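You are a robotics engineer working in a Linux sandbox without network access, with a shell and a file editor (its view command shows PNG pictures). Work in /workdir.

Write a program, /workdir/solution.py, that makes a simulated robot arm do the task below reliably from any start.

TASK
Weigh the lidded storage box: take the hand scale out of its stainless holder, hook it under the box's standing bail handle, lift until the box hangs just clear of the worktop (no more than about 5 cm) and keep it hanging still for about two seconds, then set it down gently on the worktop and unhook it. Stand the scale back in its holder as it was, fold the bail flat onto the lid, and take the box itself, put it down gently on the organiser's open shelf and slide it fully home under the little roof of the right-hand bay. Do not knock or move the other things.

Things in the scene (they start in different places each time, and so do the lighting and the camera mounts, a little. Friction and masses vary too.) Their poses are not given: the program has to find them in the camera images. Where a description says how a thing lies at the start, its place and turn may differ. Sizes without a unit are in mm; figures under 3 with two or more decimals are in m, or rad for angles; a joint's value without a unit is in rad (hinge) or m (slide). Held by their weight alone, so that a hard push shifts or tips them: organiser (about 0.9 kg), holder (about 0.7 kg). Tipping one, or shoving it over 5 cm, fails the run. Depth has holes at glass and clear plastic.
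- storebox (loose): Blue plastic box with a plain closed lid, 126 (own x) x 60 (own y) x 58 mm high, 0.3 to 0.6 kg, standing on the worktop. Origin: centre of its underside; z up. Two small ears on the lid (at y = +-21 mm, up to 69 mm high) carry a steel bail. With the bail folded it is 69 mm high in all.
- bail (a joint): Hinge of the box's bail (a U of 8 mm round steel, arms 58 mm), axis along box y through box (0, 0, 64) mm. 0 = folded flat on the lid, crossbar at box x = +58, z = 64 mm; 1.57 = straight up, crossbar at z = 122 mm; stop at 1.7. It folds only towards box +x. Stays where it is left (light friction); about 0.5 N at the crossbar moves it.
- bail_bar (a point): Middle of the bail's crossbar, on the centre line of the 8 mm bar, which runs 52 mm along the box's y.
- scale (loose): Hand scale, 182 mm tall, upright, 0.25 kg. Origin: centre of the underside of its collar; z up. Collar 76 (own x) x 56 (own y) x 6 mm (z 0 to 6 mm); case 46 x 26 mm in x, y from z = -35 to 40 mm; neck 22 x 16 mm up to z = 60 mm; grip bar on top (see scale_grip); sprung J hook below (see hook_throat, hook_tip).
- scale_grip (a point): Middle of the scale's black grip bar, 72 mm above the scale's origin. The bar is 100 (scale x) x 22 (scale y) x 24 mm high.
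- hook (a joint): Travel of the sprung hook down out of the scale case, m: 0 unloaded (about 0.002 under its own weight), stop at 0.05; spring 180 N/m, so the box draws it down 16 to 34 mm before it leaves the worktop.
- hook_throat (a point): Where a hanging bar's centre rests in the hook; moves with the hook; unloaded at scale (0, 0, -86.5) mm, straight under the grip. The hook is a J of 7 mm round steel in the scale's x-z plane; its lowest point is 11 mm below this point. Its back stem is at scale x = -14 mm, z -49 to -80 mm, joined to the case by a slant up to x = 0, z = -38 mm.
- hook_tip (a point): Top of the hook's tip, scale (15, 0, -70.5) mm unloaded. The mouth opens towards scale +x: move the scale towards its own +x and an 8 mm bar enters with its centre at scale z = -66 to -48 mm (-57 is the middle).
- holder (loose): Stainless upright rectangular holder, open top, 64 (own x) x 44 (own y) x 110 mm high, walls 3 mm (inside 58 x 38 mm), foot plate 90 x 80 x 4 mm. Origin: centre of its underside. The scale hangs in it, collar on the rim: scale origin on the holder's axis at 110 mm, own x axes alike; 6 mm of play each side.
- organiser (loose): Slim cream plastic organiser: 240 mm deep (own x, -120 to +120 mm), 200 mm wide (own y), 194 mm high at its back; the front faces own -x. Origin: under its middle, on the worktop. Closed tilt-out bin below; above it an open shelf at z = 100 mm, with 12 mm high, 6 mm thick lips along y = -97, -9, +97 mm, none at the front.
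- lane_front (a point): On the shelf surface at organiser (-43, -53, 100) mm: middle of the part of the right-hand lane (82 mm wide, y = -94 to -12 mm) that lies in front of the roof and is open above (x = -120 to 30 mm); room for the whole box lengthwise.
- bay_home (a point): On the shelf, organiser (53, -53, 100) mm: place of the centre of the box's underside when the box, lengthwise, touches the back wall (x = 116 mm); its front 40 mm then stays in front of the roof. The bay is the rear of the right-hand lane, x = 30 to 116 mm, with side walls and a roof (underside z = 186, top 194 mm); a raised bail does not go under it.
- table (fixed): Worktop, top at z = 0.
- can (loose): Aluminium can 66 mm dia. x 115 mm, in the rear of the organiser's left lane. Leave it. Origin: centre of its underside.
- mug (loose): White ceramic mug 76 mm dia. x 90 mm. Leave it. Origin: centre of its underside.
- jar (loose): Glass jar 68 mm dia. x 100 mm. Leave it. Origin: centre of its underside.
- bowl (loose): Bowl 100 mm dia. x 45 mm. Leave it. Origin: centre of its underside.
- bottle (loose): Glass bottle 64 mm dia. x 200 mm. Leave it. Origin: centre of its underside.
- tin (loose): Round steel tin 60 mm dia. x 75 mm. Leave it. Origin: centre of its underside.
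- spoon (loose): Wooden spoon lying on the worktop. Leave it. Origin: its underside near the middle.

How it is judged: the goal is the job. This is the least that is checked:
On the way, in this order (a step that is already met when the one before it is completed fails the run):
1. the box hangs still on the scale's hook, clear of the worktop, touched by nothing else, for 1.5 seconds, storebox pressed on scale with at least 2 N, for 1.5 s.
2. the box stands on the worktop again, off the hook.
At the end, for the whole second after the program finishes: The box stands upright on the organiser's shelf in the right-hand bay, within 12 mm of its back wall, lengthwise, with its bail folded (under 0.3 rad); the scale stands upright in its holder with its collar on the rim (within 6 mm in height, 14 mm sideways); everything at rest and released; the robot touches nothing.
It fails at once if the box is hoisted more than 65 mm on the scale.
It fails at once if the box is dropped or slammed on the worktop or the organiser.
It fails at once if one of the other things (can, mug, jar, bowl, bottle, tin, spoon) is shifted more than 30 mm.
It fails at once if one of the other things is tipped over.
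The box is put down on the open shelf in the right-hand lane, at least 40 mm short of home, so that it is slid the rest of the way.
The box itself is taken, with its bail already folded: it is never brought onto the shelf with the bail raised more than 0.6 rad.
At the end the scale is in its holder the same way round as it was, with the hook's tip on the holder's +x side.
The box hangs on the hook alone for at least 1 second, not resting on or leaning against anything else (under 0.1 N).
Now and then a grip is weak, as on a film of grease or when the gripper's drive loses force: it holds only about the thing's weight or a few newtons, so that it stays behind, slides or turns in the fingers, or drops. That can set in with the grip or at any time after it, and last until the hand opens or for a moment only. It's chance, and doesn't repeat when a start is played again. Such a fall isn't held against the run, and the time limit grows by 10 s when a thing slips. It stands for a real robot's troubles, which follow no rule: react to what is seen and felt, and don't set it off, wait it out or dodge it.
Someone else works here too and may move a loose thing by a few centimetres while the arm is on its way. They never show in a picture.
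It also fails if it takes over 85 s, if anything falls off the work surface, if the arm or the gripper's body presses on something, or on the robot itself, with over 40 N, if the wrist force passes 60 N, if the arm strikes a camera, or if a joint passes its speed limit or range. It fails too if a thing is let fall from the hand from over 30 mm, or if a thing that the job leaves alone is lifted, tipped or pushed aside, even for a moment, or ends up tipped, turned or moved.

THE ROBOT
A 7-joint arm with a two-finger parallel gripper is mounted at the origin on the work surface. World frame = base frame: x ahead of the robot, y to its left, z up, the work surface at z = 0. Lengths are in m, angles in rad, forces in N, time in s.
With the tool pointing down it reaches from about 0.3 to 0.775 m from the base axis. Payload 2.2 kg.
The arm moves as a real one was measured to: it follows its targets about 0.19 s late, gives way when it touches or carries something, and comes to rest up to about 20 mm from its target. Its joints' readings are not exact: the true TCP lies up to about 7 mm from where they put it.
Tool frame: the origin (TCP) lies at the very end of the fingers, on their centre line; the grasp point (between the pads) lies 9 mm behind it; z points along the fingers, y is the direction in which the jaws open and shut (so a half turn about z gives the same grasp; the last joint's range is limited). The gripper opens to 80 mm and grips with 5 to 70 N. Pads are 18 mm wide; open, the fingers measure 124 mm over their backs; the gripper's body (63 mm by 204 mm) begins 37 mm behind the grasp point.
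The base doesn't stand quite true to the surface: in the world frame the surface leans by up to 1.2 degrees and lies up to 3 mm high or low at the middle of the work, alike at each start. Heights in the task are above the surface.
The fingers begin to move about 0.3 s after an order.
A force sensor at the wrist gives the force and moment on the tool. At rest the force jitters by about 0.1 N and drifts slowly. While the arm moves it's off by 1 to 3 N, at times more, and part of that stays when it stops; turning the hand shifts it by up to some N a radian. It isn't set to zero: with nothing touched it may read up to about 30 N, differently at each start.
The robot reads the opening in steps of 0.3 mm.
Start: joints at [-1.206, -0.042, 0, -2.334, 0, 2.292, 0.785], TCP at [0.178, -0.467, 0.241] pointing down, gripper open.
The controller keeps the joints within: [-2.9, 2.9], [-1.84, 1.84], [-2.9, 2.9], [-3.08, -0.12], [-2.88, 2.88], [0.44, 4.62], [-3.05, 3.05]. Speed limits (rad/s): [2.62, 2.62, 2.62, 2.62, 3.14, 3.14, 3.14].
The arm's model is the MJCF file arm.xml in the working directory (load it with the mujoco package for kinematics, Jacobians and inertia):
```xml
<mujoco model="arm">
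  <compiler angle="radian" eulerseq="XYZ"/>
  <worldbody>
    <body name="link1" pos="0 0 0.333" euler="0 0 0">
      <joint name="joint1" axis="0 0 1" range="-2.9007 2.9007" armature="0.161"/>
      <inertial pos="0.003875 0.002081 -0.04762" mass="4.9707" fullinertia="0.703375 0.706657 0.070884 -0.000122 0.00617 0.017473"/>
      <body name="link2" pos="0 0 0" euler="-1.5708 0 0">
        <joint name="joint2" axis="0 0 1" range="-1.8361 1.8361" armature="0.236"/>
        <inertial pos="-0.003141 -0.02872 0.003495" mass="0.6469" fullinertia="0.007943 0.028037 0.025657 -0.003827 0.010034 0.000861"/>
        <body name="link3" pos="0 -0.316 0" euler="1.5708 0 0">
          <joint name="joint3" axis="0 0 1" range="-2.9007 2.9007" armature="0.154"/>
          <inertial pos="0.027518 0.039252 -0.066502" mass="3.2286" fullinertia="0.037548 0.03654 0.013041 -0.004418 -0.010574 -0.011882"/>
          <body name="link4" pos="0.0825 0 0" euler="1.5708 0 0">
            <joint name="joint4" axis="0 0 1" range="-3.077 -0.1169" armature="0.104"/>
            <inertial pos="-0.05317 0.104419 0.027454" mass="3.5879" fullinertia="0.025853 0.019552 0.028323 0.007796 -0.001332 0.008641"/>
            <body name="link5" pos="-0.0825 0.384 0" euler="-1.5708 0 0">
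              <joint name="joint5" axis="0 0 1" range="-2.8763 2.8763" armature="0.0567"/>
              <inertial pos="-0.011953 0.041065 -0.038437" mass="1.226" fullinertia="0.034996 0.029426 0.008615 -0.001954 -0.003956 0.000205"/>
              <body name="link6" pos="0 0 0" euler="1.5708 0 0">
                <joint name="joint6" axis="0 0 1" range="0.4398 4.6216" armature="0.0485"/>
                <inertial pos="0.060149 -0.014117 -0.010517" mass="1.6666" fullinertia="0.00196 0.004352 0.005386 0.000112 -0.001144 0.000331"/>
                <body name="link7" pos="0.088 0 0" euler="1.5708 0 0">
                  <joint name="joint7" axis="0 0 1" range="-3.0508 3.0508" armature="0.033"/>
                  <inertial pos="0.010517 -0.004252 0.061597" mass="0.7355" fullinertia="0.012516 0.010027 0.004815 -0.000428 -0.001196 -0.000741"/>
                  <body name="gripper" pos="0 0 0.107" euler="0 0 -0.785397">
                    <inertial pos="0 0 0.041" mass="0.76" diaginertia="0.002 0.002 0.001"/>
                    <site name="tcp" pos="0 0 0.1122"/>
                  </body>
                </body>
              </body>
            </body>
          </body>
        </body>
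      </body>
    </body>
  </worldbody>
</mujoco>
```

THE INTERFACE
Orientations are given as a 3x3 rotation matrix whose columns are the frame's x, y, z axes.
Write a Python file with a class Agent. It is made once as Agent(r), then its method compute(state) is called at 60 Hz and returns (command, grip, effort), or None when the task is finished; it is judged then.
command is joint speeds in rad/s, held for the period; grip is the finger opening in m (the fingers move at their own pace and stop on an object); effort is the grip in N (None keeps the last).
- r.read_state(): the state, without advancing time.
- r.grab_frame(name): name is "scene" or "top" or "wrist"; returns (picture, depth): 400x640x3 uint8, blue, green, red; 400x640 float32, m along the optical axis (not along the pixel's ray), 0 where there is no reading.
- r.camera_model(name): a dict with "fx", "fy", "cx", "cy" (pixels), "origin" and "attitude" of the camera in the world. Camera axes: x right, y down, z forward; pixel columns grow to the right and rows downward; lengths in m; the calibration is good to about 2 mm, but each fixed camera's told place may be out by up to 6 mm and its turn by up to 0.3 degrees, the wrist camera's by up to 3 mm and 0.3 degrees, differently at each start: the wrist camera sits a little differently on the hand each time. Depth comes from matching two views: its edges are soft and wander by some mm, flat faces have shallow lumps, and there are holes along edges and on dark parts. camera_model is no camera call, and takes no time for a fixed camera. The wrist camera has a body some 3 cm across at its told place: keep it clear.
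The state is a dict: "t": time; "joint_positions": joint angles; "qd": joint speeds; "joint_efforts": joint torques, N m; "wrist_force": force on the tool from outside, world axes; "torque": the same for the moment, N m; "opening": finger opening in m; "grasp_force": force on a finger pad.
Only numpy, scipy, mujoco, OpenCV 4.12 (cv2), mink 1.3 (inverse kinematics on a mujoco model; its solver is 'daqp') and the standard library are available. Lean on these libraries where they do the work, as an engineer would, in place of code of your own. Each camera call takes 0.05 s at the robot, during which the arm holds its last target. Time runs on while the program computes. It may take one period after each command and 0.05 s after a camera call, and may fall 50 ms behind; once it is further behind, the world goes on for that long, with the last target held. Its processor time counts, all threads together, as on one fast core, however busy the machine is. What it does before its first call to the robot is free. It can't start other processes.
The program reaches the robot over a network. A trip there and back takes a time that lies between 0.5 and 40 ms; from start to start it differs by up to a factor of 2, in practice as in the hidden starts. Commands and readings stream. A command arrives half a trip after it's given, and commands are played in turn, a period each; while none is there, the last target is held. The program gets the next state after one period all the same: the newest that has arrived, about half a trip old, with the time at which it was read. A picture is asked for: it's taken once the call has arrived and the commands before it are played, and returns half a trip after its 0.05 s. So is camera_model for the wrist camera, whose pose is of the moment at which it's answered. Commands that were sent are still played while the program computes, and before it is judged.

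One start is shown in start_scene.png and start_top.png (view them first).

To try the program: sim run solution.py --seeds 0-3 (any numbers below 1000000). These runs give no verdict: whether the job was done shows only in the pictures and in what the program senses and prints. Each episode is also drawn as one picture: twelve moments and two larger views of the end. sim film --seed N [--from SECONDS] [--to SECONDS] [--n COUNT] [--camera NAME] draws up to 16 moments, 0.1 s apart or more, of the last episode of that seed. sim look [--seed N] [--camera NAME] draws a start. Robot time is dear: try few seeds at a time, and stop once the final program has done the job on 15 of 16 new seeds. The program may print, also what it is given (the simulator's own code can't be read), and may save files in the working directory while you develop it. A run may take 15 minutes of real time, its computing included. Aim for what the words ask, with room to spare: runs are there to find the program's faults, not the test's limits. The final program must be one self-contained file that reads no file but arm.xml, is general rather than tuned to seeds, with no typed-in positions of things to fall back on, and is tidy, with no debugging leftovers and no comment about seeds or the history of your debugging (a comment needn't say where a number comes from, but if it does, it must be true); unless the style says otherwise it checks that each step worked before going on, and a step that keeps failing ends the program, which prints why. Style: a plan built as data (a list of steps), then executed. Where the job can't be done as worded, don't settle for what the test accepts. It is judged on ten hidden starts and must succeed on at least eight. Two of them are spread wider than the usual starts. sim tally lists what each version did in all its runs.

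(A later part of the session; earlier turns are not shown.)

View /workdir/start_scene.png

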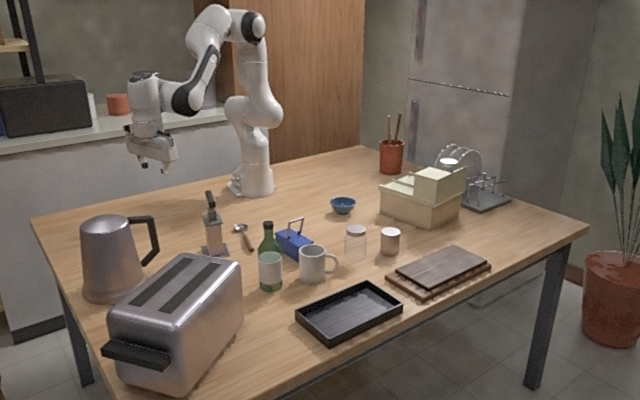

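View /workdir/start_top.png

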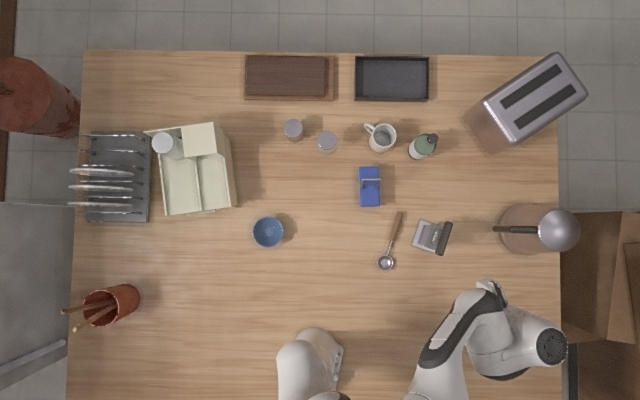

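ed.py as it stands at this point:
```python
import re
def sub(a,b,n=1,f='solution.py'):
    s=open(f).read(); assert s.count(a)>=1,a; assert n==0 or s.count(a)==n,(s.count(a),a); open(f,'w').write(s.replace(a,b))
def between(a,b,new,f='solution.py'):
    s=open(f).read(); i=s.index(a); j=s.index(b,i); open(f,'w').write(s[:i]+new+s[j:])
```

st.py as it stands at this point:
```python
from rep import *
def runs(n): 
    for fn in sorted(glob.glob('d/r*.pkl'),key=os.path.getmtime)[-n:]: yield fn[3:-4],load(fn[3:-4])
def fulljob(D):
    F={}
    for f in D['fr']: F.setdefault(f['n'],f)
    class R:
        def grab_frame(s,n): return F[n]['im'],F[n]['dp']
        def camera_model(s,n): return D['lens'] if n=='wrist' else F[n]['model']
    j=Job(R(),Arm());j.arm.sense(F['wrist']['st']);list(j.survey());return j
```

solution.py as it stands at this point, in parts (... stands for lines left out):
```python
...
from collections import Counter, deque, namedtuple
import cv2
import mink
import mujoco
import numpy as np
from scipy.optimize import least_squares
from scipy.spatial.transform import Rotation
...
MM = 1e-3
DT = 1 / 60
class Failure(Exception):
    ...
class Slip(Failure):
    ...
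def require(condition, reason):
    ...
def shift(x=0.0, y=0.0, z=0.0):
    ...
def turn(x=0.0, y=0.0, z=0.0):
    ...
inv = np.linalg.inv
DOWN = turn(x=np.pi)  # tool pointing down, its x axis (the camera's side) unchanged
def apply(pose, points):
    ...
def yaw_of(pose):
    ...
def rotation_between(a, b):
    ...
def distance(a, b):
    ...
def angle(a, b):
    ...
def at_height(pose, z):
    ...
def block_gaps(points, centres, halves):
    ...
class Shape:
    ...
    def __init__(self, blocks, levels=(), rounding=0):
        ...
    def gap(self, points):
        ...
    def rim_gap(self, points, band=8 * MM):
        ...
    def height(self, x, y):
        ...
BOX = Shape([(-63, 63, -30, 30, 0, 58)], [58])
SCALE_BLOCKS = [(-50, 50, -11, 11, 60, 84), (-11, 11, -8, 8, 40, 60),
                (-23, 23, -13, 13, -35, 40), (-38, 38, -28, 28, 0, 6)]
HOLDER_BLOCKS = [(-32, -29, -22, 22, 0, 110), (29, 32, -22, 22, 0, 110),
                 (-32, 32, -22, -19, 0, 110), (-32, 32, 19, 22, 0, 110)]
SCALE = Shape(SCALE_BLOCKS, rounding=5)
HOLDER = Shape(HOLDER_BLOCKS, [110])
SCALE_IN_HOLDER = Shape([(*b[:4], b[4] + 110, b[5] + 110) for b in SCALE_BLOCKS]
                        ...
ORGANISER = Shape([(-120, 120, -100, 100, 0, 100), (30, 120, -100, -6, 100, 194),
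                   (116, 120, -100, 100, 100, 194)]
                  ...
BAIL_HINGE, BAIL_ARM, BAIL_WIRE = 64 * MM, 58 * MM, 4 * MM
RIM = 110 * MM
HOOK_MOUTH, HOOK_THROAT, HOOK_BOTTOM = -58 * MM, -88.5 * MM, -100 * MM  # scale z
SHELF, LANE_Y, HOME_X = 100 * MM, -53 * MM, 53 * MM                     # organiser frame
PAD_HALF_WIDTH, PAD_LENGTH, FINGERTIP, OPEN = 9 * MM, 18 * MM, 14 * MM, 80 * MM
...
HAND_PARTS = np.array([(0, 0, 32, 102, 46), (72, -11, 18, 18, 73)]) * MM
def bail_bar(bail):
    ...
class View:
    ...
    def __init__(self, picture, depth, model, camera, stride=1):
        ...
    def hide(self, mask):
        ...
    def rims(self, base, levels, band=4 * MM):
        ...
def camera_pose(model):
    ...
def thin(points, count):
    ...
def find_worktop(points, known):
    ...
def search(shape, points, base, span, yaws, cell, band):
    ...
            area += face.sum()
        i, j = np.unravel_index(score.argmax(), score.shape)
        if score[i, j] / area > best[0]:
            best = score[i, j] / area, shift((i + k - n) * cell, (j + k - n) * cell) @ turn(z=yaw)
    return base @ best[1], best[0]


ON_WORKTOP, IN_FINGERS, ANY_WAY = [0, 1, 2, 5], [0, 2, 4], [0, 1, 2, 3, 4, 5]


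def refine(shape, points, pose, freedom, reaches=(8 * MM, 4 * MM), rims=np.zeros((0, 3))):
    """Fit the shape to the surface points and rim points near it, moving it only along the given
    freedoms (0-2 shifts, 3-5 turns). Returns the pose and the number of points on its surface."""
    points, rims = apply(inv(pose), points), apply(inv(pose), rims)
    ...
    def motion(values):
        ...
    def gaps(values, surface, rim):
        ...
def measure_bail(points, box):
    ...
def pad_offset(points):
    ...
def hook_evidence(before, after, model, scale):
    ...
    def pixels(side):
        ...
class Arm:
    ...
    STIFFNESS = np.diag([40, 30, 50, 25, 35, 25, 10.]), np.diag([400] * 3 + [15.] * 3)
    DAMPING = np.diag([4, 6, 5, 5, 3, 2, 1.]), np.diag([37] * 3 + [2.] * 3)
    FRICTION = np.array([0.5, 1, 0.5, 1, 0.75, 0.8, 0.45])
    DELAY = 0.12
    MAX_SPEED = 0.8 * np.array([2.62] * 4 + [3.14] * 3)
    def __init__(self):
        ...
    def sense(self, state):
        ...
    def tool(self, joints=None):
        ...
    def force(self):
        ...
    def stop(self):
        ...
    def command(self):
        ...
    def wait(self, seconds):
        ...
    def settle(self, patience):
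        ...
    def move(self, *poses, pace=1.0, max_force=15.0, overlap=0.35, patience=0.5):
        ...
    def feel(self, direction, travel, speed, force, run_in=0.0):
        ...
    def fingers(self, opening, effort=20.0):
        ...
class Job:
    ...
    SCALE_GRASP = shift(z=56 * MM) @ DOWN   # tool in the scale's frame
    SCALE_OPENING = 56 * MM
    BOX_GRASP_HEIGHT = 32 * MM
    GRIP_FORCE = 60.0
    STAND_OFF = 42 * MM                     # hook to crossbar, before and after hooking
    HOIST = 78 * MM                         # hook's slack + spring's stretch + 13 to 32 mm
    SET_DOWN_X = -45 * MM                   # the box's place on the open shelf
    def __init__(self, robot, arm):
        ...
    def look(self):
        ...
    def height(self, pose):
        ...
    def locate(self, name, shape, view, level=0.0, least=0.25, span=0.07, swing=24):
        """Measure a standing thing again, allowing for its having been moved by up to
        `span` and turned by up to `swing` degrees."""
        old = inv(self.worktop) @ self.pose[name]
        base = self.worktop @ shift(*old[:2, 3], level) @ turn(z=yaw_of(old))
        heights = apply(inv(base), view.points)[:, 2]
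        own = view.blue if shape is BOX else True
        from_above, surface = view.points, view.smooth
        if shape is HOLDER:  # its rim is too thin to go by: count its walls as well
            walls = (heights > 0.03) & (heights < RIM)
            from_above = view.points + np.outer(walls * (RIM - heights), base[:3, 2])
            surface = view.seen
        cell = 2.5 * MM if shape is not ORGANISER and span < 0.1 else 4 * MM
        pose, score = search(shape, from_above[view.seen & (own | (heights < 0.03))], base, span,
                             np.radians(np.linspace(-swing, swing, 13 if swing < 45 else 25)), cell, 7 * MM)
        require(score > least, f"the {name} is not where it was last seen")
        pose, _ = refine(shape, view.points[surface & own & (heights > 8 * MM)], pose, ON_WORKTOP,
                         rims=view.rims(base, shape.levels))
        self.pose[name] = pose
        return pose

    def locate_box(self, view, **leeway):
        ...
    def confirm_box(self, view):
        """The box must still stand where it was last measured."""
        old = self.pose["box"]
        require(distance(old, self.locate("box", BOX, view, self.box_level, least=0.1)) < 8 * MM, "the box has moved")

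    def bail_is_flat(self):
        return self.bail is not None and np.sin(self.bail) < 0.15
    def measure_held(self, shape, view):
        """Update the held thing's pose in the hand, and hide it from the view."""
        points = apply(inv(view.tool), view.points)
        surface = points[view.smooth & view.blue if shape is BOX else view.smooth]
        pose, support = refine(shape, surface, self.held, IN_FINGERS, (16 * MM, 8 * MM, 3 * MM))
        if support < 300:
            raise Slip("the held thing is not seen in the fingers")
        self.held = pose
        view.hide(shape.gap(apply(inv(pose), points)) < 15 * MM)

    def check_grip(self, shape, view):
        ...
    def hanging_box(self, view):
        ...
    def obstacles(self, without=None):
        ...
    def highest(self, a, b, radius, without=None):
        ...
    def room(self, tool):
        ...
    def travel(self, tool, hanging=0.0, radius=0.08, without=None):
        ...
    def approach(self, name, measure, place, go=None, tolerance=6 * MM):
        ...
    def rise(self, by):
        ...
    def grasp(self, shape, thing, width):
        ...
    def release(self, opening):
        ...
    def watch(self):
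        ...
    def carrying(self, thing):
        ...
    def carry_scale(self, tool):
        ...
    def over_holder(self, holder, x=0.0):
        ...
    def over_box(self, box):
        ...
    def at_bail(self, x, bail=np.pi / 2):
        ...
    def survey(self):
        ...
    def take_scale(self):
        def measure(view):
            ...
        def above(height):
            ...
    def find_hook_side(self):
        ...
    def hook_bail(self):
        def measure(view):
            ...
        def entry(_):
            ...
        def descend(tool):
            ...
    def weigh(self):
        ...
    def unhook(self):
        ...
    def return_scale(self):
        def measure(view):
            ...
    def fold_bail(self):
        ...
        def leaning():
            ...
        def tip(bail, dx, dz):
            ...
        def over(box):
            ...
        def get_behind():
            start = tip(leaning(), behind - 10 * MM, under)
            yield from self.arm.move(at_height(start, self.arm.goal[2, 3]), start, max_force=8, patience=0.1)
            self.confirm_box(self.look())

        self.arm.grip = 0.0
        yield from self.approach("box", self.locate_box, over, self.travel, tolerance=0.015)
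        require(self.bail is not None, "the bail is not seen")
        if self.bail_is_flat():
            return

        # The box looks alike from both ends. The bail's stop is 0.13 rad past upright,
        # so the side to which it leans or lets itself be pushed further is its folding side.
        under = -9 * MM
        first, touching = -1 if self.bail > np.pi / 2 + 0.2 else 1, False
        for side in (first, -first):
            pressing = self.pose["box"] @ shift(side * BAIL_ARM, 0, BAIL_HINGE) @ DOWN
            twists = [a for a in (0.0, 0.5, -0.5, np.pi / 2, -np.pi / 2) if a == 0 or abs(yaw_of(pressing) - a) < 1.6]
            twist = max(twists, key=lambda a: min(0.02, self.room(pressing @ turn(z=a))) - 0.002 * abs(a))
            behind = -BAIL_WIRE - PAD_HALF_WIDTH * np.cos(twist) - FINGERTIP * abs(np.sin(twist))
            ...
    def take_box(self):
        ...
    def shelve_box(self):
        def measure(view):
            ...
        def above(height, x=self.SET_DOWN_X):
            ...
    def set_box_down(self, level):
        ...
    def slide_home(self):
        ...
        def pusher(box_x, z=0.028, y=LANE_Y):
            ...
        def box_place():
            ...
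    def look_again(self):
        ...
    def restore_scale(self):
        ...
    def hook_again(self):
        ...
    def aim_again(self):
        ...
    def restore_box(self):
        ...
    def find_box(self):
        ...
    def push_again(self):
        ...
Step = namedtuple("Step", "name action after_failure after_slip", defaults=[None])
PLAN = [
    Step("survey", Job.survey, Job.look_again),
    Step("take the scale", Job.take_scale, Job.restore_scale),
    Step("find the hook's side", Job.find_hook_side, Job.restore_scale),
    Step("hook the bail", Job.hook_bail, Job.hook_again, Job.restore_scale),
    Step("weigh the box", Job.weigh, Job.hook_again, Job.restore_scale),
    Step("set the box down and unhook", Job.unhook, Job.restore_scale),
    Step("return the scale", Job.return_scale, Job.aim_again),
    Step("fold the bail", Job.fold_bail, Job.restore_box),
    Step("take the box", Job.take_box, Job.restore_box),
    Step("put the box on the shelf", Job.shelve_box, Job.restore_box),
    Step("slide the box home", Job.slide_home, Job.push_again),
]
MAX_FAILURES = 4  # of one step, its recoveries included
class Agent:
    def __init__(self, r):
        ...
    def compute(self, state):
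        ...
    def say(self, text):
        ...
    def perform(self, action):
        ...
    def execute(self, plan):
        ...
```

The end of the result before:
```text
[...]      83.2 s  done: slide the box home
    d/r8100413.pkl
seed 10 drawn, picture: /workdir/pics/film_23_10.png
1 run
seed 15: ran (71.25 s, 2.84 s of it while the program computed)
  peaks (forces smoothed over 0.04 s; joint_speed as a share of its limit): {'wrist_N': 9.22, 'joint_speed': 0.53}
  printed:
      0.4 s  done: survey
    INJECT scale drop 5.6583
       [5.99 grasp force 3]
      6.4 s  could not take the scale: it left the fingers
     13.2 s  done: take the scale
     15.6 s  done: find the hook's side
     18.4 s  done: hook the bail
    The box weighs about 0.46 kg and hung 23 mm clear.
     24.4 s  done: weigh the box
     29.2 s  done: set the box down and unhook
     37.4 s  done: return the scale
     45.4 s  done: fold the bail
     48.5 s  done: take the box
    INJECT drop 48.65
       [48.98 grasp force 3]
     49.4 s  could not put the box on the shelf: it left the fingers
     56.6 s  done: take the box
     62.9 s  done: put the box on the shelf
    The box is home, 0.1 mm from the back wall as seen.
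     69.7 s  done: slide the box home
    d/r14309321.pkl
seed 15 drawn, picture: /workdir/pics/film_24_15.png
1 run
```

```bash
cd /workdir; cat > e9.py <<'E'
from ed import *
between('        pose, support = refine(shape, surface, self.held','        self.held = pose','''        # Start from the height and slope of its top in front of the fingers: it may have slid far.
        top = shift(z=shape.blocks[0, 5])
        x, y, z = apply(inv(self.held @ top), surface).T
        strip = (np.abs(x - 30 * MM) < 12 * MM) & (np.abs(y) < 6 * MM) & (np.abs(z) < 35 * MM)
        support = 0
        if strip.sum() > 40:
            slope, offset = np.polyfit(x[strip], z[strip], 1)
            guess = self.held @ top @ shift(z=offset) @ turn(y=-np.arctan(slope)) @ inv(top)
            pose, support = refine(shape, surface, guess, IN_FINGERS, (8 * MM, 3 * MM))
        if support < 300:
            raise Slip("the held thing is not seen in the fingers")
''')
sub('ON_WORKTOP, IN_FINGERS, ANY_WAY = [0, 1, 2, 5], [0, 2, 4], [0, 1, 2, 3, 4, 5]','STANDING, IN_FINGERS = [0, 1, 2, 5], [0, 2, 4]')
sub('ON_WORKTOP','STANDING')
sub('''        old = self.pose["box"]
        require(distance(old, self.locate("box", BOX, view, self.box_level, least=0.1)) < 8 * MM, "the box has moved")
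''','''        old = self.pose["box"]
        if distance(old, self.locate("box", BOX, view, self.box_level, least=0.1)) > 8 * MM:
            self.pose["box"] = old  # the hand backs out the way it came in
            raise Failure("the box has moved")
''')
sub('''            twist = max(twists, key=lambda a: min(0.02, self.room(pressing @ turn(z=a))) - 0.002 * abs(a))
''','''            pushing = self.pose["box"] @ shift(side * -0.025, 0, BAIL_HINGE + BAIL_ARM + under) @ DOWN
            twist = max(twists, key=lambda a: min(0.02, self.room(pushing @ turn(z=a)),
                                                  self.room(pressing @ turn(z=a))) - 0.002 * abs(a))
''')
sub('''        require(score > least, f"the {name} is not where it was last seen")''','''        what = "scale in its holder" if shape is SCALE_IN_HOLDER else name
        require(score > least, f"the {what} is not where it was last seen")''')
E
python3 e9.py; python3 - <<'E'
from st import *
for k,D in runs(8):
    E={0:[],1:[]}
    for i,f in enumerate(D['fr'][:-1]):
        if f['n']=='wrist' and f['held'] is not None and D['fr'][i+1]['held'] is not None and i%3==0 and f['st']['grasp_force']>40:
            b=int(f['st']['opening']>.05);ref=D['fr'][i+1]['held']
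            for P in (np.eye(4),shift(z=-.024),shift(z=-.012)@turn(y=.25),turn(y=-.25)):
                j,v=job(D,i);j.held=P@ref
                try: j.measure_held(BOX if b else SCALE,v);E[b].append((distance(inv(j.held),inv(ref))*1e3,np.degrees(angle(j.held,ref))))
                except Slip: E[b].append((99,99))
    print(k,[np.reshape(e,(-1,4,2)).max(0).ravel() for e in E.values() if e])
E
cat solution.py | sed -n '/^class Job/,$p'; awk 'length>120' solution.py
```

```text
12234429 [array([0.13, 0.1 , 0.13, 0.1 , 0.13, 0.1 , 0.13, 0.09]), array([0.08, 0.14, 0.08, 0.13, 0.07, 0.12, 7.59, 0.58])]
12266242 [array([0.1 , 0.05, 0.1 , 0.05, 0.11, 0.05, 0.1 , 0.06]), array([1.14, 0.16, 3.41, 0.63, 3.41, 0.63, 8.54, 0.16])]
9858826 [array([0.11, 0.1 , 0.11, 0.1 , 0.1 , 0.1 , 0.11, 0.09]), array([0.19, 0.37, 0.19, 0.37, 0.19, 0.36, 7.5 , 0.58])]
6845722 [array([0.05, 0.08, 0.05, 0.08, 0.05, 0.07, 0.05, 0.07]), array([0.36, 0.16, 0.36, 0.16, 0.36, 0.17, 7.36, 0.93])]
5777134 [array([0.07, 0.07, 0.08, 0.07, 0.08, 0.06, 0.07, 0.07])]
7609610 [array([0.1 , 0.09, 0.1 , 0.09, 0.1 , 0.09, 0.1 , 0.1 ])]
8100413 [array([0.07, 0.09, 0.07, 0.09, 0.07, 0.09, 0.07, 0.09]), array([0.1 , 0.13, 0.1 , 0.13, 0.11, 0.12, 7.31, 0.71])]
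14309321 [array([0.04, 0.03, 0.04, 0.03, 0.04, 0.03, 0.04, 0.04]), array([0.22, 0.31, 0.22, 0.27, 0.24, 0.3 , 7.49, 0.95])]
class Job:
    """What is known of the scene, and the steps that change it. The frames of the box and
    the holder are taken with +x away from the robot, whichever way round they really are."""

    SCALE_GRASP = shift(z=56 * MM) @ DOWN   # tool in the scale's frame
    SCALE_OPENING = 56 * MM
    BOX_GRASP_HEIGHT = 32 * MM
    GRIP_FORCE = 60.0
    STAND_OFF = 42 * MM                     # hook to crossbar, before and after hooking
    HOIST = 78 * MM                         # hook's slack + spring's stretch + 13 to 32 mm
    SET_DOWN_X = -45 * MM                   # the box's place on the open shelf

    def __init__(self, robot, arm):
        self.robot, self.arm = robot, arm
        self.background = self.lens = self.mount = self.worktop = None
        self.pose = {}          # "box", "holder", "organiser"
        self.outline = {}       # their points from above, in their own frames
        self.clutter = None     # points of everything else, in the worktop's frame
        self.held = None        # pose of the held thing in the tool frame
        self.width = None       # finger opening while a thing is held
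        self.hook_side = None   # +1 if the mouth opens to the camera's side, else -1
        self.bail = None        # angle from the box frame's +x axis
        self.box_level = 0.0    # height of what the box stands on
        self.clearance = 0.0    # under the hanging box; 0 while not known
        self.hooked = self.weighed = False

    # ---- seeing

    def look(self):
        """Wrist view, without the hand itself."""
        picture, depth = self.robot.grab_frame("wrist")
        self.arm.sense(self.robot.read_state())
        view = View(picture, depth, self.lens, self.mount, stride=2)
        x, _, z = view.points.T
        view.hide((np.abs(x) < 14 * MM) & (z < 3 * MM) | (x < 40 * MM) & (z < -40 * MM))
        view.tool = self.arm.tool()
        view.points = apply(view.tool, view.points)
        self.worktop = find_worktop(view.points[view.smooth], self.worktop)
        return view

    def height(self, pose):
        return (inv(self.worktop) @ pose)[2, 3]

    def locate(self, name, shape, view, level=0.0, least=0.25, span=0.07, swing=24):
        """Measure a standing thing again, allowing for its having been moved by up to
        `span` and turned by up to `swing` degrees."""
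        old = inv(self.worktop) @ self.pose[name]
        base = self.worktop @ shift(*old[:2, 3], level) @ turn(z=yaw_of(old))
        heights = apply(inv(base), view.points)[:, 2]
        own = view.blue if shape is BOX else True
        from_above, surface = view.points, view.smooth
        if shape is HOLDER:  # its rim is too thin to go by: count its walls as well
            walls = (heights > 0.03) & (heights < RIM)
            from_above = view.points + np.outer(walls * (RIM - heights), base[:3, 2])
            surface = view.seen
        cell = 2.5 * MM if shape is not ORGANISER and span < 0.1 else 4 * MM
        pose, score = search(shape, from_above[view.seen & (own | (heights < 0.03))], base, span,
                             np.radians(np.linspace(-swing, swing, 13 if swing < 45 else 25)), cell, 7 * MM)
        what = "scale in its holder" if shape is SCALE_IN_HOLDER else name
        require(score > least, f"the {what} is not where it was last seen")
        pose, _ = refine(shape, view.points[surface & own & (heights > 8 * MM)], pose, STANDING,
                         rims=view.rims(base, shape.levels))
        self.pose[name] = pose
        return pose

    def locate_box(self, view, **leeway):
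        box = self.locate("box", BOX, view, self.box_level, **leeway)
        self.bail = measure_bail(view.points[view.seen], box)
        return box

    def confirm_box(self, view):
        """The box must still stand where it was last measured."""
        old = self.pose["box"]
        if distance(old, self.locate("box", BOX, view, self.box_level, least=0.1)) > 8 * MM:
            self.pose["box"] = old  # the hand backs out the way it came in
            raise Failure("the box has moved")

    def bail_is_flat(self):
        return self.bail is not None and np.sin(self.bail) < 0.15

    def measure_held(self, shape, view):
        """Update the held thing's pose in the hand, and hide it from the view."""
        points = apply(inv(view.tool), view.points)
        surface = points[view.smooth & view.blue if shape is BOX else view.smooth]
        # Start from the height and slope of its top in front of the fingers: it may have slid far.
        top = shift(z=shape.blocks[0, 5])
        x, y, z = apply(inv(self.held @ top), surface).T
        strip = (np.abs(x - 30 * MM) < 12 * MM) & (np.abs(y) < 6 * MM) & (np.abs(z) < 35 * MM)
        support = 0
        if strip.sum() > 40:
            slope, offset = np.polyfit(x[strip], z[strip], 1)
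            guess = self.held @ top @ shift(z=offset) @ turn(y=-np.arctan(slope)) @ inv(top)
            pose, support = refine(shape, surface, guess, IN_FINGERS, (8 * MM, 3 * MM))
        if support < 300:
            raise Slip("the held thing is not seen in the fingers")
        self.held = pose
        view.hide(shape.gap(apply(inv(pose), points)) < 15 * MM)

    def check_grip(self, shape, view):
        """Measure the held thing again; it must not have moved in the fingers."""
        old = self.held
        self.measure_held(shape, view)
        slid, turned = distance(inv(old), inv(self.held)), angle(old, self.held)
        if slid > 4 * MM or turned > 0.06:
            raise Slip(f"it slid {slid / MM:.0f} mm and turned {turned:.2f} rad in the fingers")
        if self.arm.state["grasp_force"] < self.GRIP_FORCE / 2:
            raise Slip(f"the grip has fallen to {self.arm.state['grasp_force']:.0f} N")

    def hanging_box(self, view):
        """Middle of the lid's visible part, and the height of the box's lowest corner."""
        lid = apply(inv(self.pose["box"]), view.points[view.smooth & view.blue])
        lid = lid[(np.abs(lid[:, :2]) < (0.09, 0.05)).all(1)]
        require(len(lid) > 60, "the box is not under the scale")
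        lid = lid[np.abs(lid[:, 2] - np.median(lid[:, 2])) < 6 * MM]
        middle = lid.mean(0)
        slope = least_squares(lambda s: (lid - middle) @ np.r_[-s, 1], [0, 0], loss="cauchy", f_scale=MM).x
        lowest = middle[2] - slope @ middle[:2] - np.abs(slope) @ BOX.halves[0, :2] - BOX.levels[0]
        return middle, lowest

    # ---- getting about

    def obstacles(self, without=None):
        return np.vstack([apply(self.worktop, self.clutter)]
                         + [apply(self.pose[name], points) for name, points in self.outline.items() if name != without])

    def highest(self, a, b, radius, without=None):
        """Height of the tallest thing within `radius` of the way from pose a to pose b."""
        points = self.obstacles(without)
        way, offsets = b[:2, 3] - a[:2, 3], points[:, :2] - a[:2, 3]
        along = np.clip(offsets @ way / (way @ way + 1e-9), 0, 1)
        return points[np.linalg.norm(offsets - along[:, None] * way, axis=1) < radius, 2].max(initial=0)

    def room(self, tool):
        """Distance between the hand, pointing down, and the nearest thing but the box."""
        local = apply(inv(tool), self.obstacles("box"))
        beside = block_gaps(local[:, :2], HAND_PARTS[:, :2], HAND_PARTS[:, 2:4])
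        return np.maximum(beside, local[:, 2:] + HAND_PARTS[:, 4]).min()

    def travel(self, tool, hanging=0.0, radius=0.08, without=None):
        """Go to a pose over whatever is in between; a load hangs `hanging` below the TCP."""
        here = self.arm.goal
        safe = 0.025 + max(self.highest(here, tool, radius, without) + hanging,
                           self.highest(here, tool, 0.14, without) - HAND_PARTS[0, 4])
        way = [at_height(end, safe) for end in (here, tool) if end[2, 3] < safe - MM]
        yield from self.arm.move(*way, tool, overlap=0.3)

    def approach(self, name, measure, place, go=None, tolerance=6 * MM):
        """Go to place(thing's pose) and look, again and again until the two agree."""
        for move in (go or self.arm.move, *[self.arm.move] * 3):
            yield from move(place(self.pose[name]))
            measure(self.look())
            wanted = place(self.pose[name])
            if distance(wanted, self.arm.goal) < tolerance and angle(wanted, self.arm.goal) < 0.12:
                return
        raise Failure(f"the {name} does not stay in one place")

    def rise(self, by):
        yield from self.arm.move(shift(z=by) @ self.arm.goal, max_force=25)

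    # ---- holding

    def grasp(self, shape, thing, width):
        yield from self.arm.fingers(0.0, self.GRIP_FORCE)
        opening = self.arm.state["opening"]
        require(abs(opening - width) < 4 * MM, f"the fingers shut to {opening / MM:.0f} mm")
        x, _, z = (inv(self.arm.tool()) @ thing)[:3, 3]
        self.held, self.width = shift(x, 0, z) @ DOWN, opening
        self.measure_held(shape, self.look())

    def release(self, opening):
        self.held = self.width = None
        yield from self.arm.fingers(opening)

    def watch(self):
        """Called every period: a thing that leaves the fingers lets them shut."""
        if self.width is not None and self.arm.state["opening"] < self.width - 6 * MM:
            self.held = self.width = None
            raise Slip("it left the fingers")

    def carrying(self, thing):
        """Tool pose that puts the held thing at the given pose."""
        return thing @ inv(self.held)

    def carry_scale(self, tool):
        yield from self.travel(tool, self.held[2, 3] - HOOK_BOTTOM, 0.085, without="holder")

    def over_holder(self, holder, x=0.0):
        """Tool pose with the hook clear above the holder's rim."""
        return self.carrying(holder @ shift(x, 0, RIM - HOOK_BOTTOM + 0.025))

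    def over_box(self, box):
        """Tool pose with the hook above the bail, from which the bail is seen past the scale."""
        return self.carrying(box @ shift(-0.055, 0, 0.145 - HOOK_BOTTOM))

    def at_bail(self, x, bail=np.pi / 2):
        """Tool pose with the hook's mouth level with the crossbar and the scale's axis x from it."""
        return self.carrying(self.pose["box"] @ shift(*bail_bar(bail) + (x, 0, -HOOK_MOUTH)))

    # ---- steps

    def survey(self):
        robot = self.robot
        self.background = robot.grab_frame("scene")[0]
        self.lens = robot.camera_model("wrist")
        mount = inv(self.arm.tool()) @ camera_pose(self.lens)
        hand = View(*robot.grab_frame("wrist"), self.lens, mount)
        self.mount = shift(*-pad_offset(hand.points[hand.smooth])) @ mount

        model = robot.camera_model("top")
        view = View(*robot.grab_frame("top"), model, camera_pose(model))
        self.worktop = find_worktop(view.points[view.smooth], np.eye(4))
        x, y, z = apply(inv(self.worktop), view.points).T
        view.hide((x < 0.1) | (np.hypot(x, y) < 0.2) | (np.hypot(x, y) > 0.9) | (z < -0.02) | (z > 0.3))
        low = z < 0.02
        rest = view.points[view.smooth & ~low & (np.linalg.norm(view.points - self.arm.goal[:3, 3], axis=1) > 0.13)]
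        half_turn = np.radians(np.arange(-90, 90, 7.5))
        for name, shape, mask, cell in (("organiser", ORGANISER, view.seen, 8 * MM),
                                        ("box", BOX, view.seen & (view.blue | low), 5 * MM),
                                        ("holder", SCALE_IN_HOLDER, view.seen, 5 * MM)):
            pose, score = search(shape, view.points[mask], self.worktop @ shift(0.45), 0.6, half_turn, cell, 10 * MM)
            require(score > 0.2, f"the top camera does not find the {name}")
            local = apply(inv(pose), rest)
            own = shape.rim_gap(local * (1, 1, 0), band=np.inf) < 15 * MM
            self.pose[name], self.outline[name], rest = pose, local[own], rest[~own]
        self.clutter = apply(inv(self.worktop), rest)
        yield

    def take_scale(self):
        def measure(view):
            self.locate("holder", SCALE_IN_HOLDER, view)

        def above(height):
            return lambda holder: holder @ shift(z=RIM + height) @ self.SCALE_GRASP

        self.arm.grip = self.SCALE_OPENING
        if distance(self.arm.goal, above(0.05)(self.pose["holder"])) > 0.04:
            yield from self.travel(above(0.095)(self.pose["holder"]))
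            measure(self.look())
        yield from self.approach("holder", measure, above(0.045))
        holder = self.pose["holder"]
        yield from self.arm.move(above(0)(holder), max_force=8)
        yield from self.grasp(SCALE, holder @ shift(z=RIM), 22 * MM)
        yield from self.arm.move(self.carrying(holder @ shift(z=RIM + 0.015)), pace=0.6, patience=0.1)
        self.check_grip(SCALE, self.look())
        yield from self.arm.move(self.over_holder(holder), pace=0.8, patience=0)
        self.check_grip(SCALE, self.look())

    def find_hook_side(self):
        """Show the hook broadside to the scene camera."""
        if self.hook_side:
            return
        model = self.robot.camera_model("scene")
        tool = self.over_box(self.pose["box"])
        sight = np.array(model["origin"]) - tool[:3, 3]
        broadside = np.arctan2(sight[1], sight[0]) % np.pi - np.pi / 2 - yaw_of(tool)
        for slack, away in ((0.45, (0, 0, 0)), (0, (-0.03, 0.05, 0.02)), (0, (0.03, 0.1, 0.04))):
            twist = np.clip(broadside, -slack, slack) - broadside
            yield from self.carry_scale(shift(*away) @ tool @ turn(z=twist))
            picture = self.robot.grab_frame("scene")[0]
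            self.check_grip(SCALE, self.look())
            evidence = hook_evidence(self.background, picture, model, self.arm.tool() @ self.held)
            if abs(evidence) > 0.08:
                self.hook_side = np.sign(evidence)
                return
        raise Failure("the scene camera does not make out the hook")

    def hook_bail(self):
        def measure(view):
            self.check_grip(SCALE, view)
            self.locate_box(view)
            require(self.bail is not None and abs(self.bail - np.pi / 2) < 0.8, "the bail is not standing")
< truncated lines 280-354 >
...om self.arm.move(self.carrying(holder @ shift(z=RIM + height)), pace=pace, max_force=6,
                                     patience=0.2)
            self.measure_held(SCALE, self.look())
        yield from self.arm.feel(-holder[:3, 2], 9 * MM, 0.015, 2.5)
        yield from self.release(self.SCALE_OPENING)
        yield from self.arm.move(holder @ shift(z=RIM + 0.06) @ self.SCALE_GRASP, patience=0)
        seated = self.locate("holder", SCALE_IN_HOLDER, self.look())
        require(abs(self.height(seated)) < 4 * MM, "the scale's collar is not on the rim")

    def fold_bail(self):
        """Push the crossbar over with the side of the shut fingertips, then press it down."""
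        def leaning():
            return self.bail if side > 0 else np.pi - self.bail

        def tip(bail, dx, dz):
            x, _, z = bail_bar(bail)
            return self.pose["box"] @ shift(side * (x + dx), 0, z + dz) @ DOWN @ turn(z=twist)

        def over(box):
            return box @ shift(-0.025, 0, 0.175) @ DOWN

        def get_behind():
            start = tip(leaning(), behind - 10 * MM, under)
            yield from self.arm.move(at_height(start, self.arm.goal[2, 3]), start, max_force=8, patience=0.1)
            self.confirm_box(self.look())

        self.arm.grip = 0.0
        yield from self.approach("box", self.locate_box, over, self.travel, tolerance=0.015)
        require(self.bail is not None, "the bail is not seen")
        if self.bail_is_flat():
            return

        # The box looks alike from both ends. The bail's stop is 0.13 rad past upright,
        # so the side to which it leans or lets itself be pushed further is its folding side.
        under = -9 * MM
        first, touching = -1 if self.bail > np.pi / 2 + 0.2 else 1, False
        for side in (first, -first):
            pressing = self.pose["box"] @ shift(side * BAIL_ARM, 0, BAIL_HINGE) @ DOWN
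            twists = [a for a in (0.0, 0.5, -0.5, np.pi / 2, -np.pi / 2) if a == 0 or abs(yaw_of(pressing) - a) < 1.6]
            pushing = self.pose["box"] @ shift(side * -0.025, 0, BAIL_HINGE + BAIL_ARM + under) @ DOWN
            twist = max(twists, key=lambda a: min(0.02, self.room(pushing @ turn(z=a)),
                                                  self.room(pressing @ turn(z=a))) - 0.002 * abs(a))
            behind = -BAIL_WIRE - PAD_HALF_WIDTH * np.cos(twist) - FINGERTIP * abs(np.sin(twist))
            if leaning() < 1.35:
                break
            yield from get_behind()
            yield from self.arm.move(tip(1.27, behind, under), pace=0.6, max_force=8, patience=0.2)
            if side > 0 and abs(twist) < 1:  # the bar is in view in front of the fingers
                self.locate_box(self.look())
                touching = self.bail is not None and leaning() < 1.38
                if touching:
                    break
            clear = tip(1.5, behind - 5 * MM, under)
            yield from self.arm.move(clear, shift(z=0.05) @ clear, over(self.pose["box"]), patience=0)
            self.locate_box(self.look())
            require(self.bail is not None, "the bail is not seen")
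            if leaning() < 1.38:
                break
        else:
            raise Failure("the bail folds to neither side")

        if leaning() >= 0.75:
            if not touching:
                yield from get_behind()
            arc = [tip(bail, behind, under) for bail in (1.1, 0.85, 0.6) if bail < leaning()]
            yield from self.arm.move(*arc, overlap=0.5, pace=0.7, max_force=8, patience=0)
            yield from self.arm.move(tip(0.6, behind - 7 * MM, under), tip(0.6, behind - 7 * MM, 18 * MM),
                                     tip(0.6, 2 * MM, 20 * MM), patience=0)
        else:
            yield from self.arm.move(tip(0.6, 2 * MM, 30 * MM), patience=0)
        yield from self.arm.move(tip(0.07, -2 * MM, BAIL_WIRE), pace=0.7, max_force=8, patience=0)
        yield from self.arm.feel(-self.pose["box"][:3, 2], 9 * MM, 0.02, 2.5)
        self.arm.grip = OPEN
        above = self.pose["box"] @ shift(z=0.105) @ DOWN @ turn(z=twist)
        yield from self.arm.move(at_height(self.arm.goal, above[2, 3]), above, patience=0)
        self.locate_box(self.look())
        require(self.bail_is_flat(), "the bail is not flat on the lid")

    def take_box(self):
        self.arm.grip = OPEN
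        grasps = [shift(x * MM, 0, self.BOX_GRASP_HEIGHT + z * MM) @ DOWN
                  for heights in ((0, 7), (14,)) for x in (0, -8, 8, -16, 16) for z in heights]
        grasp = max(grasps, key=lambda g: min(0.008, self.room(self.pose["box"] @ g)))
        require(self.room(self.pose["box"] @ grasp) > -0.012, "there is no room for the hand beside the box")
        yield from self.approach("box", self.locate_box, lambda box: box @ shift(z=0.055) @ grasp)
        require(self.bail_is_flat(), "the bail is not flat on the lid")
        require(self.arm.state["opening"] > OPEN - 3 * MM, "the fingers are not open")
        box = self.pose["box"]
        yield from self.arm.move(box @ shift(z=0.04) @ grasp, box @ grasp, max_force=8, patience=0.3)
        yield from self.grasp(BOX, box, 60 * MM)
        yield from self.arm.move(self.carrying(box @ shift(z=0.015)), pace=0.6, patience=0.2)
        self.check_grip(BOX, self.look())

    def shelve_box(self):
        def measure(view):
            self.measure_held(BOX, view)
            self.locate("organiser", ORGANISER, view, least=0.1)

        def above(height, x=self.SET_DOWN_X):
            return lambda organiser: self.carrying(organiser @ shift(x, LANE_Y, SHELF + height))

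        # Come in from the front, where the box passes low and well clear of the roof.
        yield from self.travel(above(0.05, -0.10)(self.pose["organiser"]), self.held[2, 3], 0.095, without="box")
        measure(self.look())
        yield from self.approach("organiser", measure, above(0.03))
        organiser = self.pose["organiser"]
        yield from self.arm.move(above(3 * MM)(organiser), pace=0.5, max_force=7, patience=0.2)
        self.measure_held(BOX, self.look())
        yield from self.set_box_down(SHELF)

    def set_box_down(self, level):
        yield from self.arm.feel(-self.worktop[:3, 2], 10 * MM, 0.015, 3.0)
        self.pose["box"], self.box_level = self.arm.tool() @ self.held, level
        yield from self.release(OPEN)

    def slide_home(self):
        """Push on the box's end with both fingertips, the hand leaning away from the roof."""
        def pusher(box_x, z=0.028, y=LANE_Y):
            lean = np.interp(box_x, (self.SET_DOWN_X, HOME_X), (0.12, 0.25))
            return (self.pose["organiser"] @ shift(box_x - BOX.halves[0, 0] - PAD_HALF_WIDTH, y, SHELF + z)
                    @ turn(y=-lean) @ DOWN)

        def box_place():
            view = self.look()
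            self.locate("organiser", ORGANISER, view, least=0.1)
            place = inv(self.pose["organiser"]) @ self.locate("box", BOX, view, SHELF, least=0.1)
            require(abs(place[1, 3] - LANE_Y) < 13 * MM and abs(place[2, 3] - SHELF) < 4 * MM,
                    "the box does not stand in the lane")
            return place[:2, 3]

        ready = pusher((inv(self.pose["organiser"]) @ self.pose["box"])[0, 3] - 0.018, 0.09)
        yield from self.arm.move(at_height(self.arm.goal, ready[2, 3]), patience=0)
        self.arm.grip = 0.03
        yield from self.arm.move(ready, patience=0.2)
        x, y = box_place()
        yield from self.arm.move(pusher(x - 0.018, y=y), pusher(x - 2 * MM, y=y), max_force=8, patience=0)
        if x < HOME_X - 8 * MM:
            yield from self.arm.move(pusher(HOME_X - 8 * MM), pace=0.4, max_force=9, patience=0)
        forward = self.pose["organiser"][:3, 0]
        yield from self.arm.feel(forward, 13 * MM, 0.009, 1.6, run_in=0.35)
        self.pose["box"] = self.pose["organiser"] @ shift(HOME_X, LANE_Y, SHELF)
        yield from self.arm.move(shift(*-0.025 * forward) @ self.arm.goal, pusher(HOME_X - 0.035, 0.09))
        gap = HOME_X - box_place()[0]
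        require(gap < 4 * MM, f"the box stands {gap / MM:.0f} mm short of home")
        print(f"The box is home, {abs(gap) / MM:.1f} mm from the back wall as seen.")

    # ---- recoveries: each returns the name of the step to go on with

    def look_again(self):
        yield from self.arm.wait(0.5)
        return "survey"

    def restore_scale(self):
        """Get the scale back into its holder and the hand empty."""
        yield from self.arm.wait(0.15)
        if self.held is None:
            self.hooked = False
            yield from self.release(OPEN)
            yield from self.travel(self.pose["holder"] @ shift(z=RIM + 0.095) @ self.SCALE_GRASP)
            seated = self.locate("holder", SCALE_IN_HOLDER, self.look())
            if abs(self.height(seated)) > 4 * MM:
                return "take the scale"
        else:
            self.measure_held(SCALE, self.look())
            if self.hooked:
                yield from self.unhook()
            yield from self.return_scale()
        return "fold the bail" if self.weighed else "take the scale"

    def hook_again(self):
        """Draw the hook clear of the box, to look at both afresh."""
        if self.hooked:
            yield from self.unhook()
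        else:
            yield from self.rise(max(0, self.over_box(self.pose["box"])[2, 3] - self.arm.goal[2, 3]))
        self.hook_side = None
        return "find the hook's side"

    def aim_again(self):
        if self.held is None:
            return (yield from self.restore_scale())
        yield from self.rise(max(0, self.over_holder(self.pose["holder"])[2, 3] - self.arm.goal[2, 3]))
        return "return the scale"

    def restore_box(self):
        """Get the box standing free and the hand empty above it."""
        yield from self.arm.wait(0.15)
        if self.held is not None:
            self.measure_held(BOX, self.look())
            if distance(self.arm.goal @ self.held, self.pose["box"]) > 0.04:
                yield from self.rise(0.02)
                return "put the box on the shelf"
            yield from self.arm.move(self.carrying(self.pose["box"] @ shift(z=3 * MM)), pace=0.5)
            yield from self.set_box_down(self.box_level)
            yield from self.rise(0.07)
            self.locate_box(self.look())
        else:
            yield from self.release(OPEN)
            yield from self.find_box()
        if not self.bail_is_flat():
            return "fold the bail"
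        place = inv(self.pose["organiser"]) @ self.pose["box"]
        in_lane = self.box_level == SHELF and abs(place[1, 3] - LANE_Y) < 11 * MM and abs(yaw_of(place)) < 0.15
        return "slide the box home" if in_lane and place[0, 3] > -0.07 else "take the box"

    def find_box(self):
        """Look for the box from well above the place where it left the hand."""
        here = self.arm.goal
        high = self.worktop @ shift(*here[:2, 3], max(0.27, self.height(here))) @ turn(z=yaw_of(here)) @ DOWN
        yield from self.arm.move(high, high @ shift(x=-0.02), max_force=25)
        view = self.look()
        blue = apply(inv(self.worktop), view.points[view.smooth & view.blue])
        blue = blue[blue[:, 2] > 0.05]
        require(len(blue) > 50, "the box is not in view")
        x, y, z = np.median(blue, axis=0)
        self.box_level = SHELF if z > SHELF + 0.04 else 0.0
        self.pose["box"] = self.worktop @ shift(x, y, self.box_level)
        box = self.locate_box(view, span=0.1, swing=90)
        yield from self.travel(box @ shift(-0.025, 0, 0.175) @ DOWN)
        self.locate_box(self.look())
        require(self.bail is not None, "the box has fallen over")

    def push_again(self):
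        back = shift(*-0.02 * self.pose["organiser"][:3, 0]) @ self.arm.goal
        yield from self.arm.move(back, at_height(back, self.pose["organiser"][2, 3] + SHELF + 0.11), max_force=25)
        self.pose["box"] = self.arm.goal @ shift(x=0.06) @ DOWN
        place = inv(self.pose["organiser"]) @ self.locate_box(self.look(), least=0.1, span=0.12)
        in_lane = abs(place[1, 3] - LANE_Y) < 13 * MM and abs(place[2, 3] - SHELF) < 4 * MM
        return "take the box" if not in_lane and place[0, 3] < self.SET_DOWN_X + 0.01 else "slide the box home"


# ---------------------------------------------------------------- the plan

Step = namedtuple("Step", "name action after_failure after_slip", defaults=[None])

PLAN = [
    Step("survey", Job.survey, Job.look_again),
    Step("take the scale", Job.take_scale, Job.restore_scale),
    Step("find the hook's side", Job.find_hook_side, Job.restore_scale),
    Step("hook the bail", Job.hook_bail, Job.hook_again, Job.restore_scale),
    Step("weigh the box", Job.weigh, Job.hook_again, Job.restore_scale),
    Step("set the box down and unhook", Job.unhook, Job.restore_scale),
    Step("return the scale", Job.return_scale, Job.aim_again),
    Step("fold the bail", Job.fold_bail, Job.restore_box),
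    Step("take the box", Job.take_box, Job.restore_box),
    Step("put the box on the shelf", Job.shelve_box, Job.restore_box),
    Step("slide the box home", Job.slide_home, Job.push_again),
]
MAX_FAILURES = 4  # of one step, its recoveries included


class Agent:
    def __init__(self, r):
        self.arm = Arm()
        self.job = Job(r, self.arm)
        self.program = self.execute(PLAN)

    def compute(self, state):
        self.arm.sense(state)
        try:
            next(self.program)
        except StopIteration:
            return None
        return self.arm.command(), self.arm.grip, self.arm.effort

    def say(self, text):
        print(f"{self.arm.state['t']:5.1f} s  {text}")

    def perform(self, action):
        """Run a step or a recovery, watching the grip all the while."""
        running = action(self.job)
        while True:
            try:
                next(running)
            except StopIteration as end:
                return end.value
            yield
            self.job.watch()

    def execute(self, plan):
        names, failures = [step.name for step in plan], Counter()
        index, recovery = 0, None
        while index < len(plan):
            step = plan[index]
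            try:
                if recovery:
                    index, recovery = names.index((yield from self.perform(recovery))), None
                else:
                    yield from self.perform(step.action)
                    self.say(f"done: {step.name}")
                    index += 1
            except Failure as failure:
                self.say(f"could not {step.name}: {failure}")
                failures[step.name] += 1
                if failures[step.name] >= MAX_FAILURES:
                    self.say(f"giving up: the step '{step.name}' keeps failing")
                    return
                recovery = (isinstance(failure, Slip) and step.after_slip) or step.after_failure
        near = [thin(subset[np.abs(gap) < reach], 800) for subset, gap in zip((points, rims), gaps(values, points, rims))]
```

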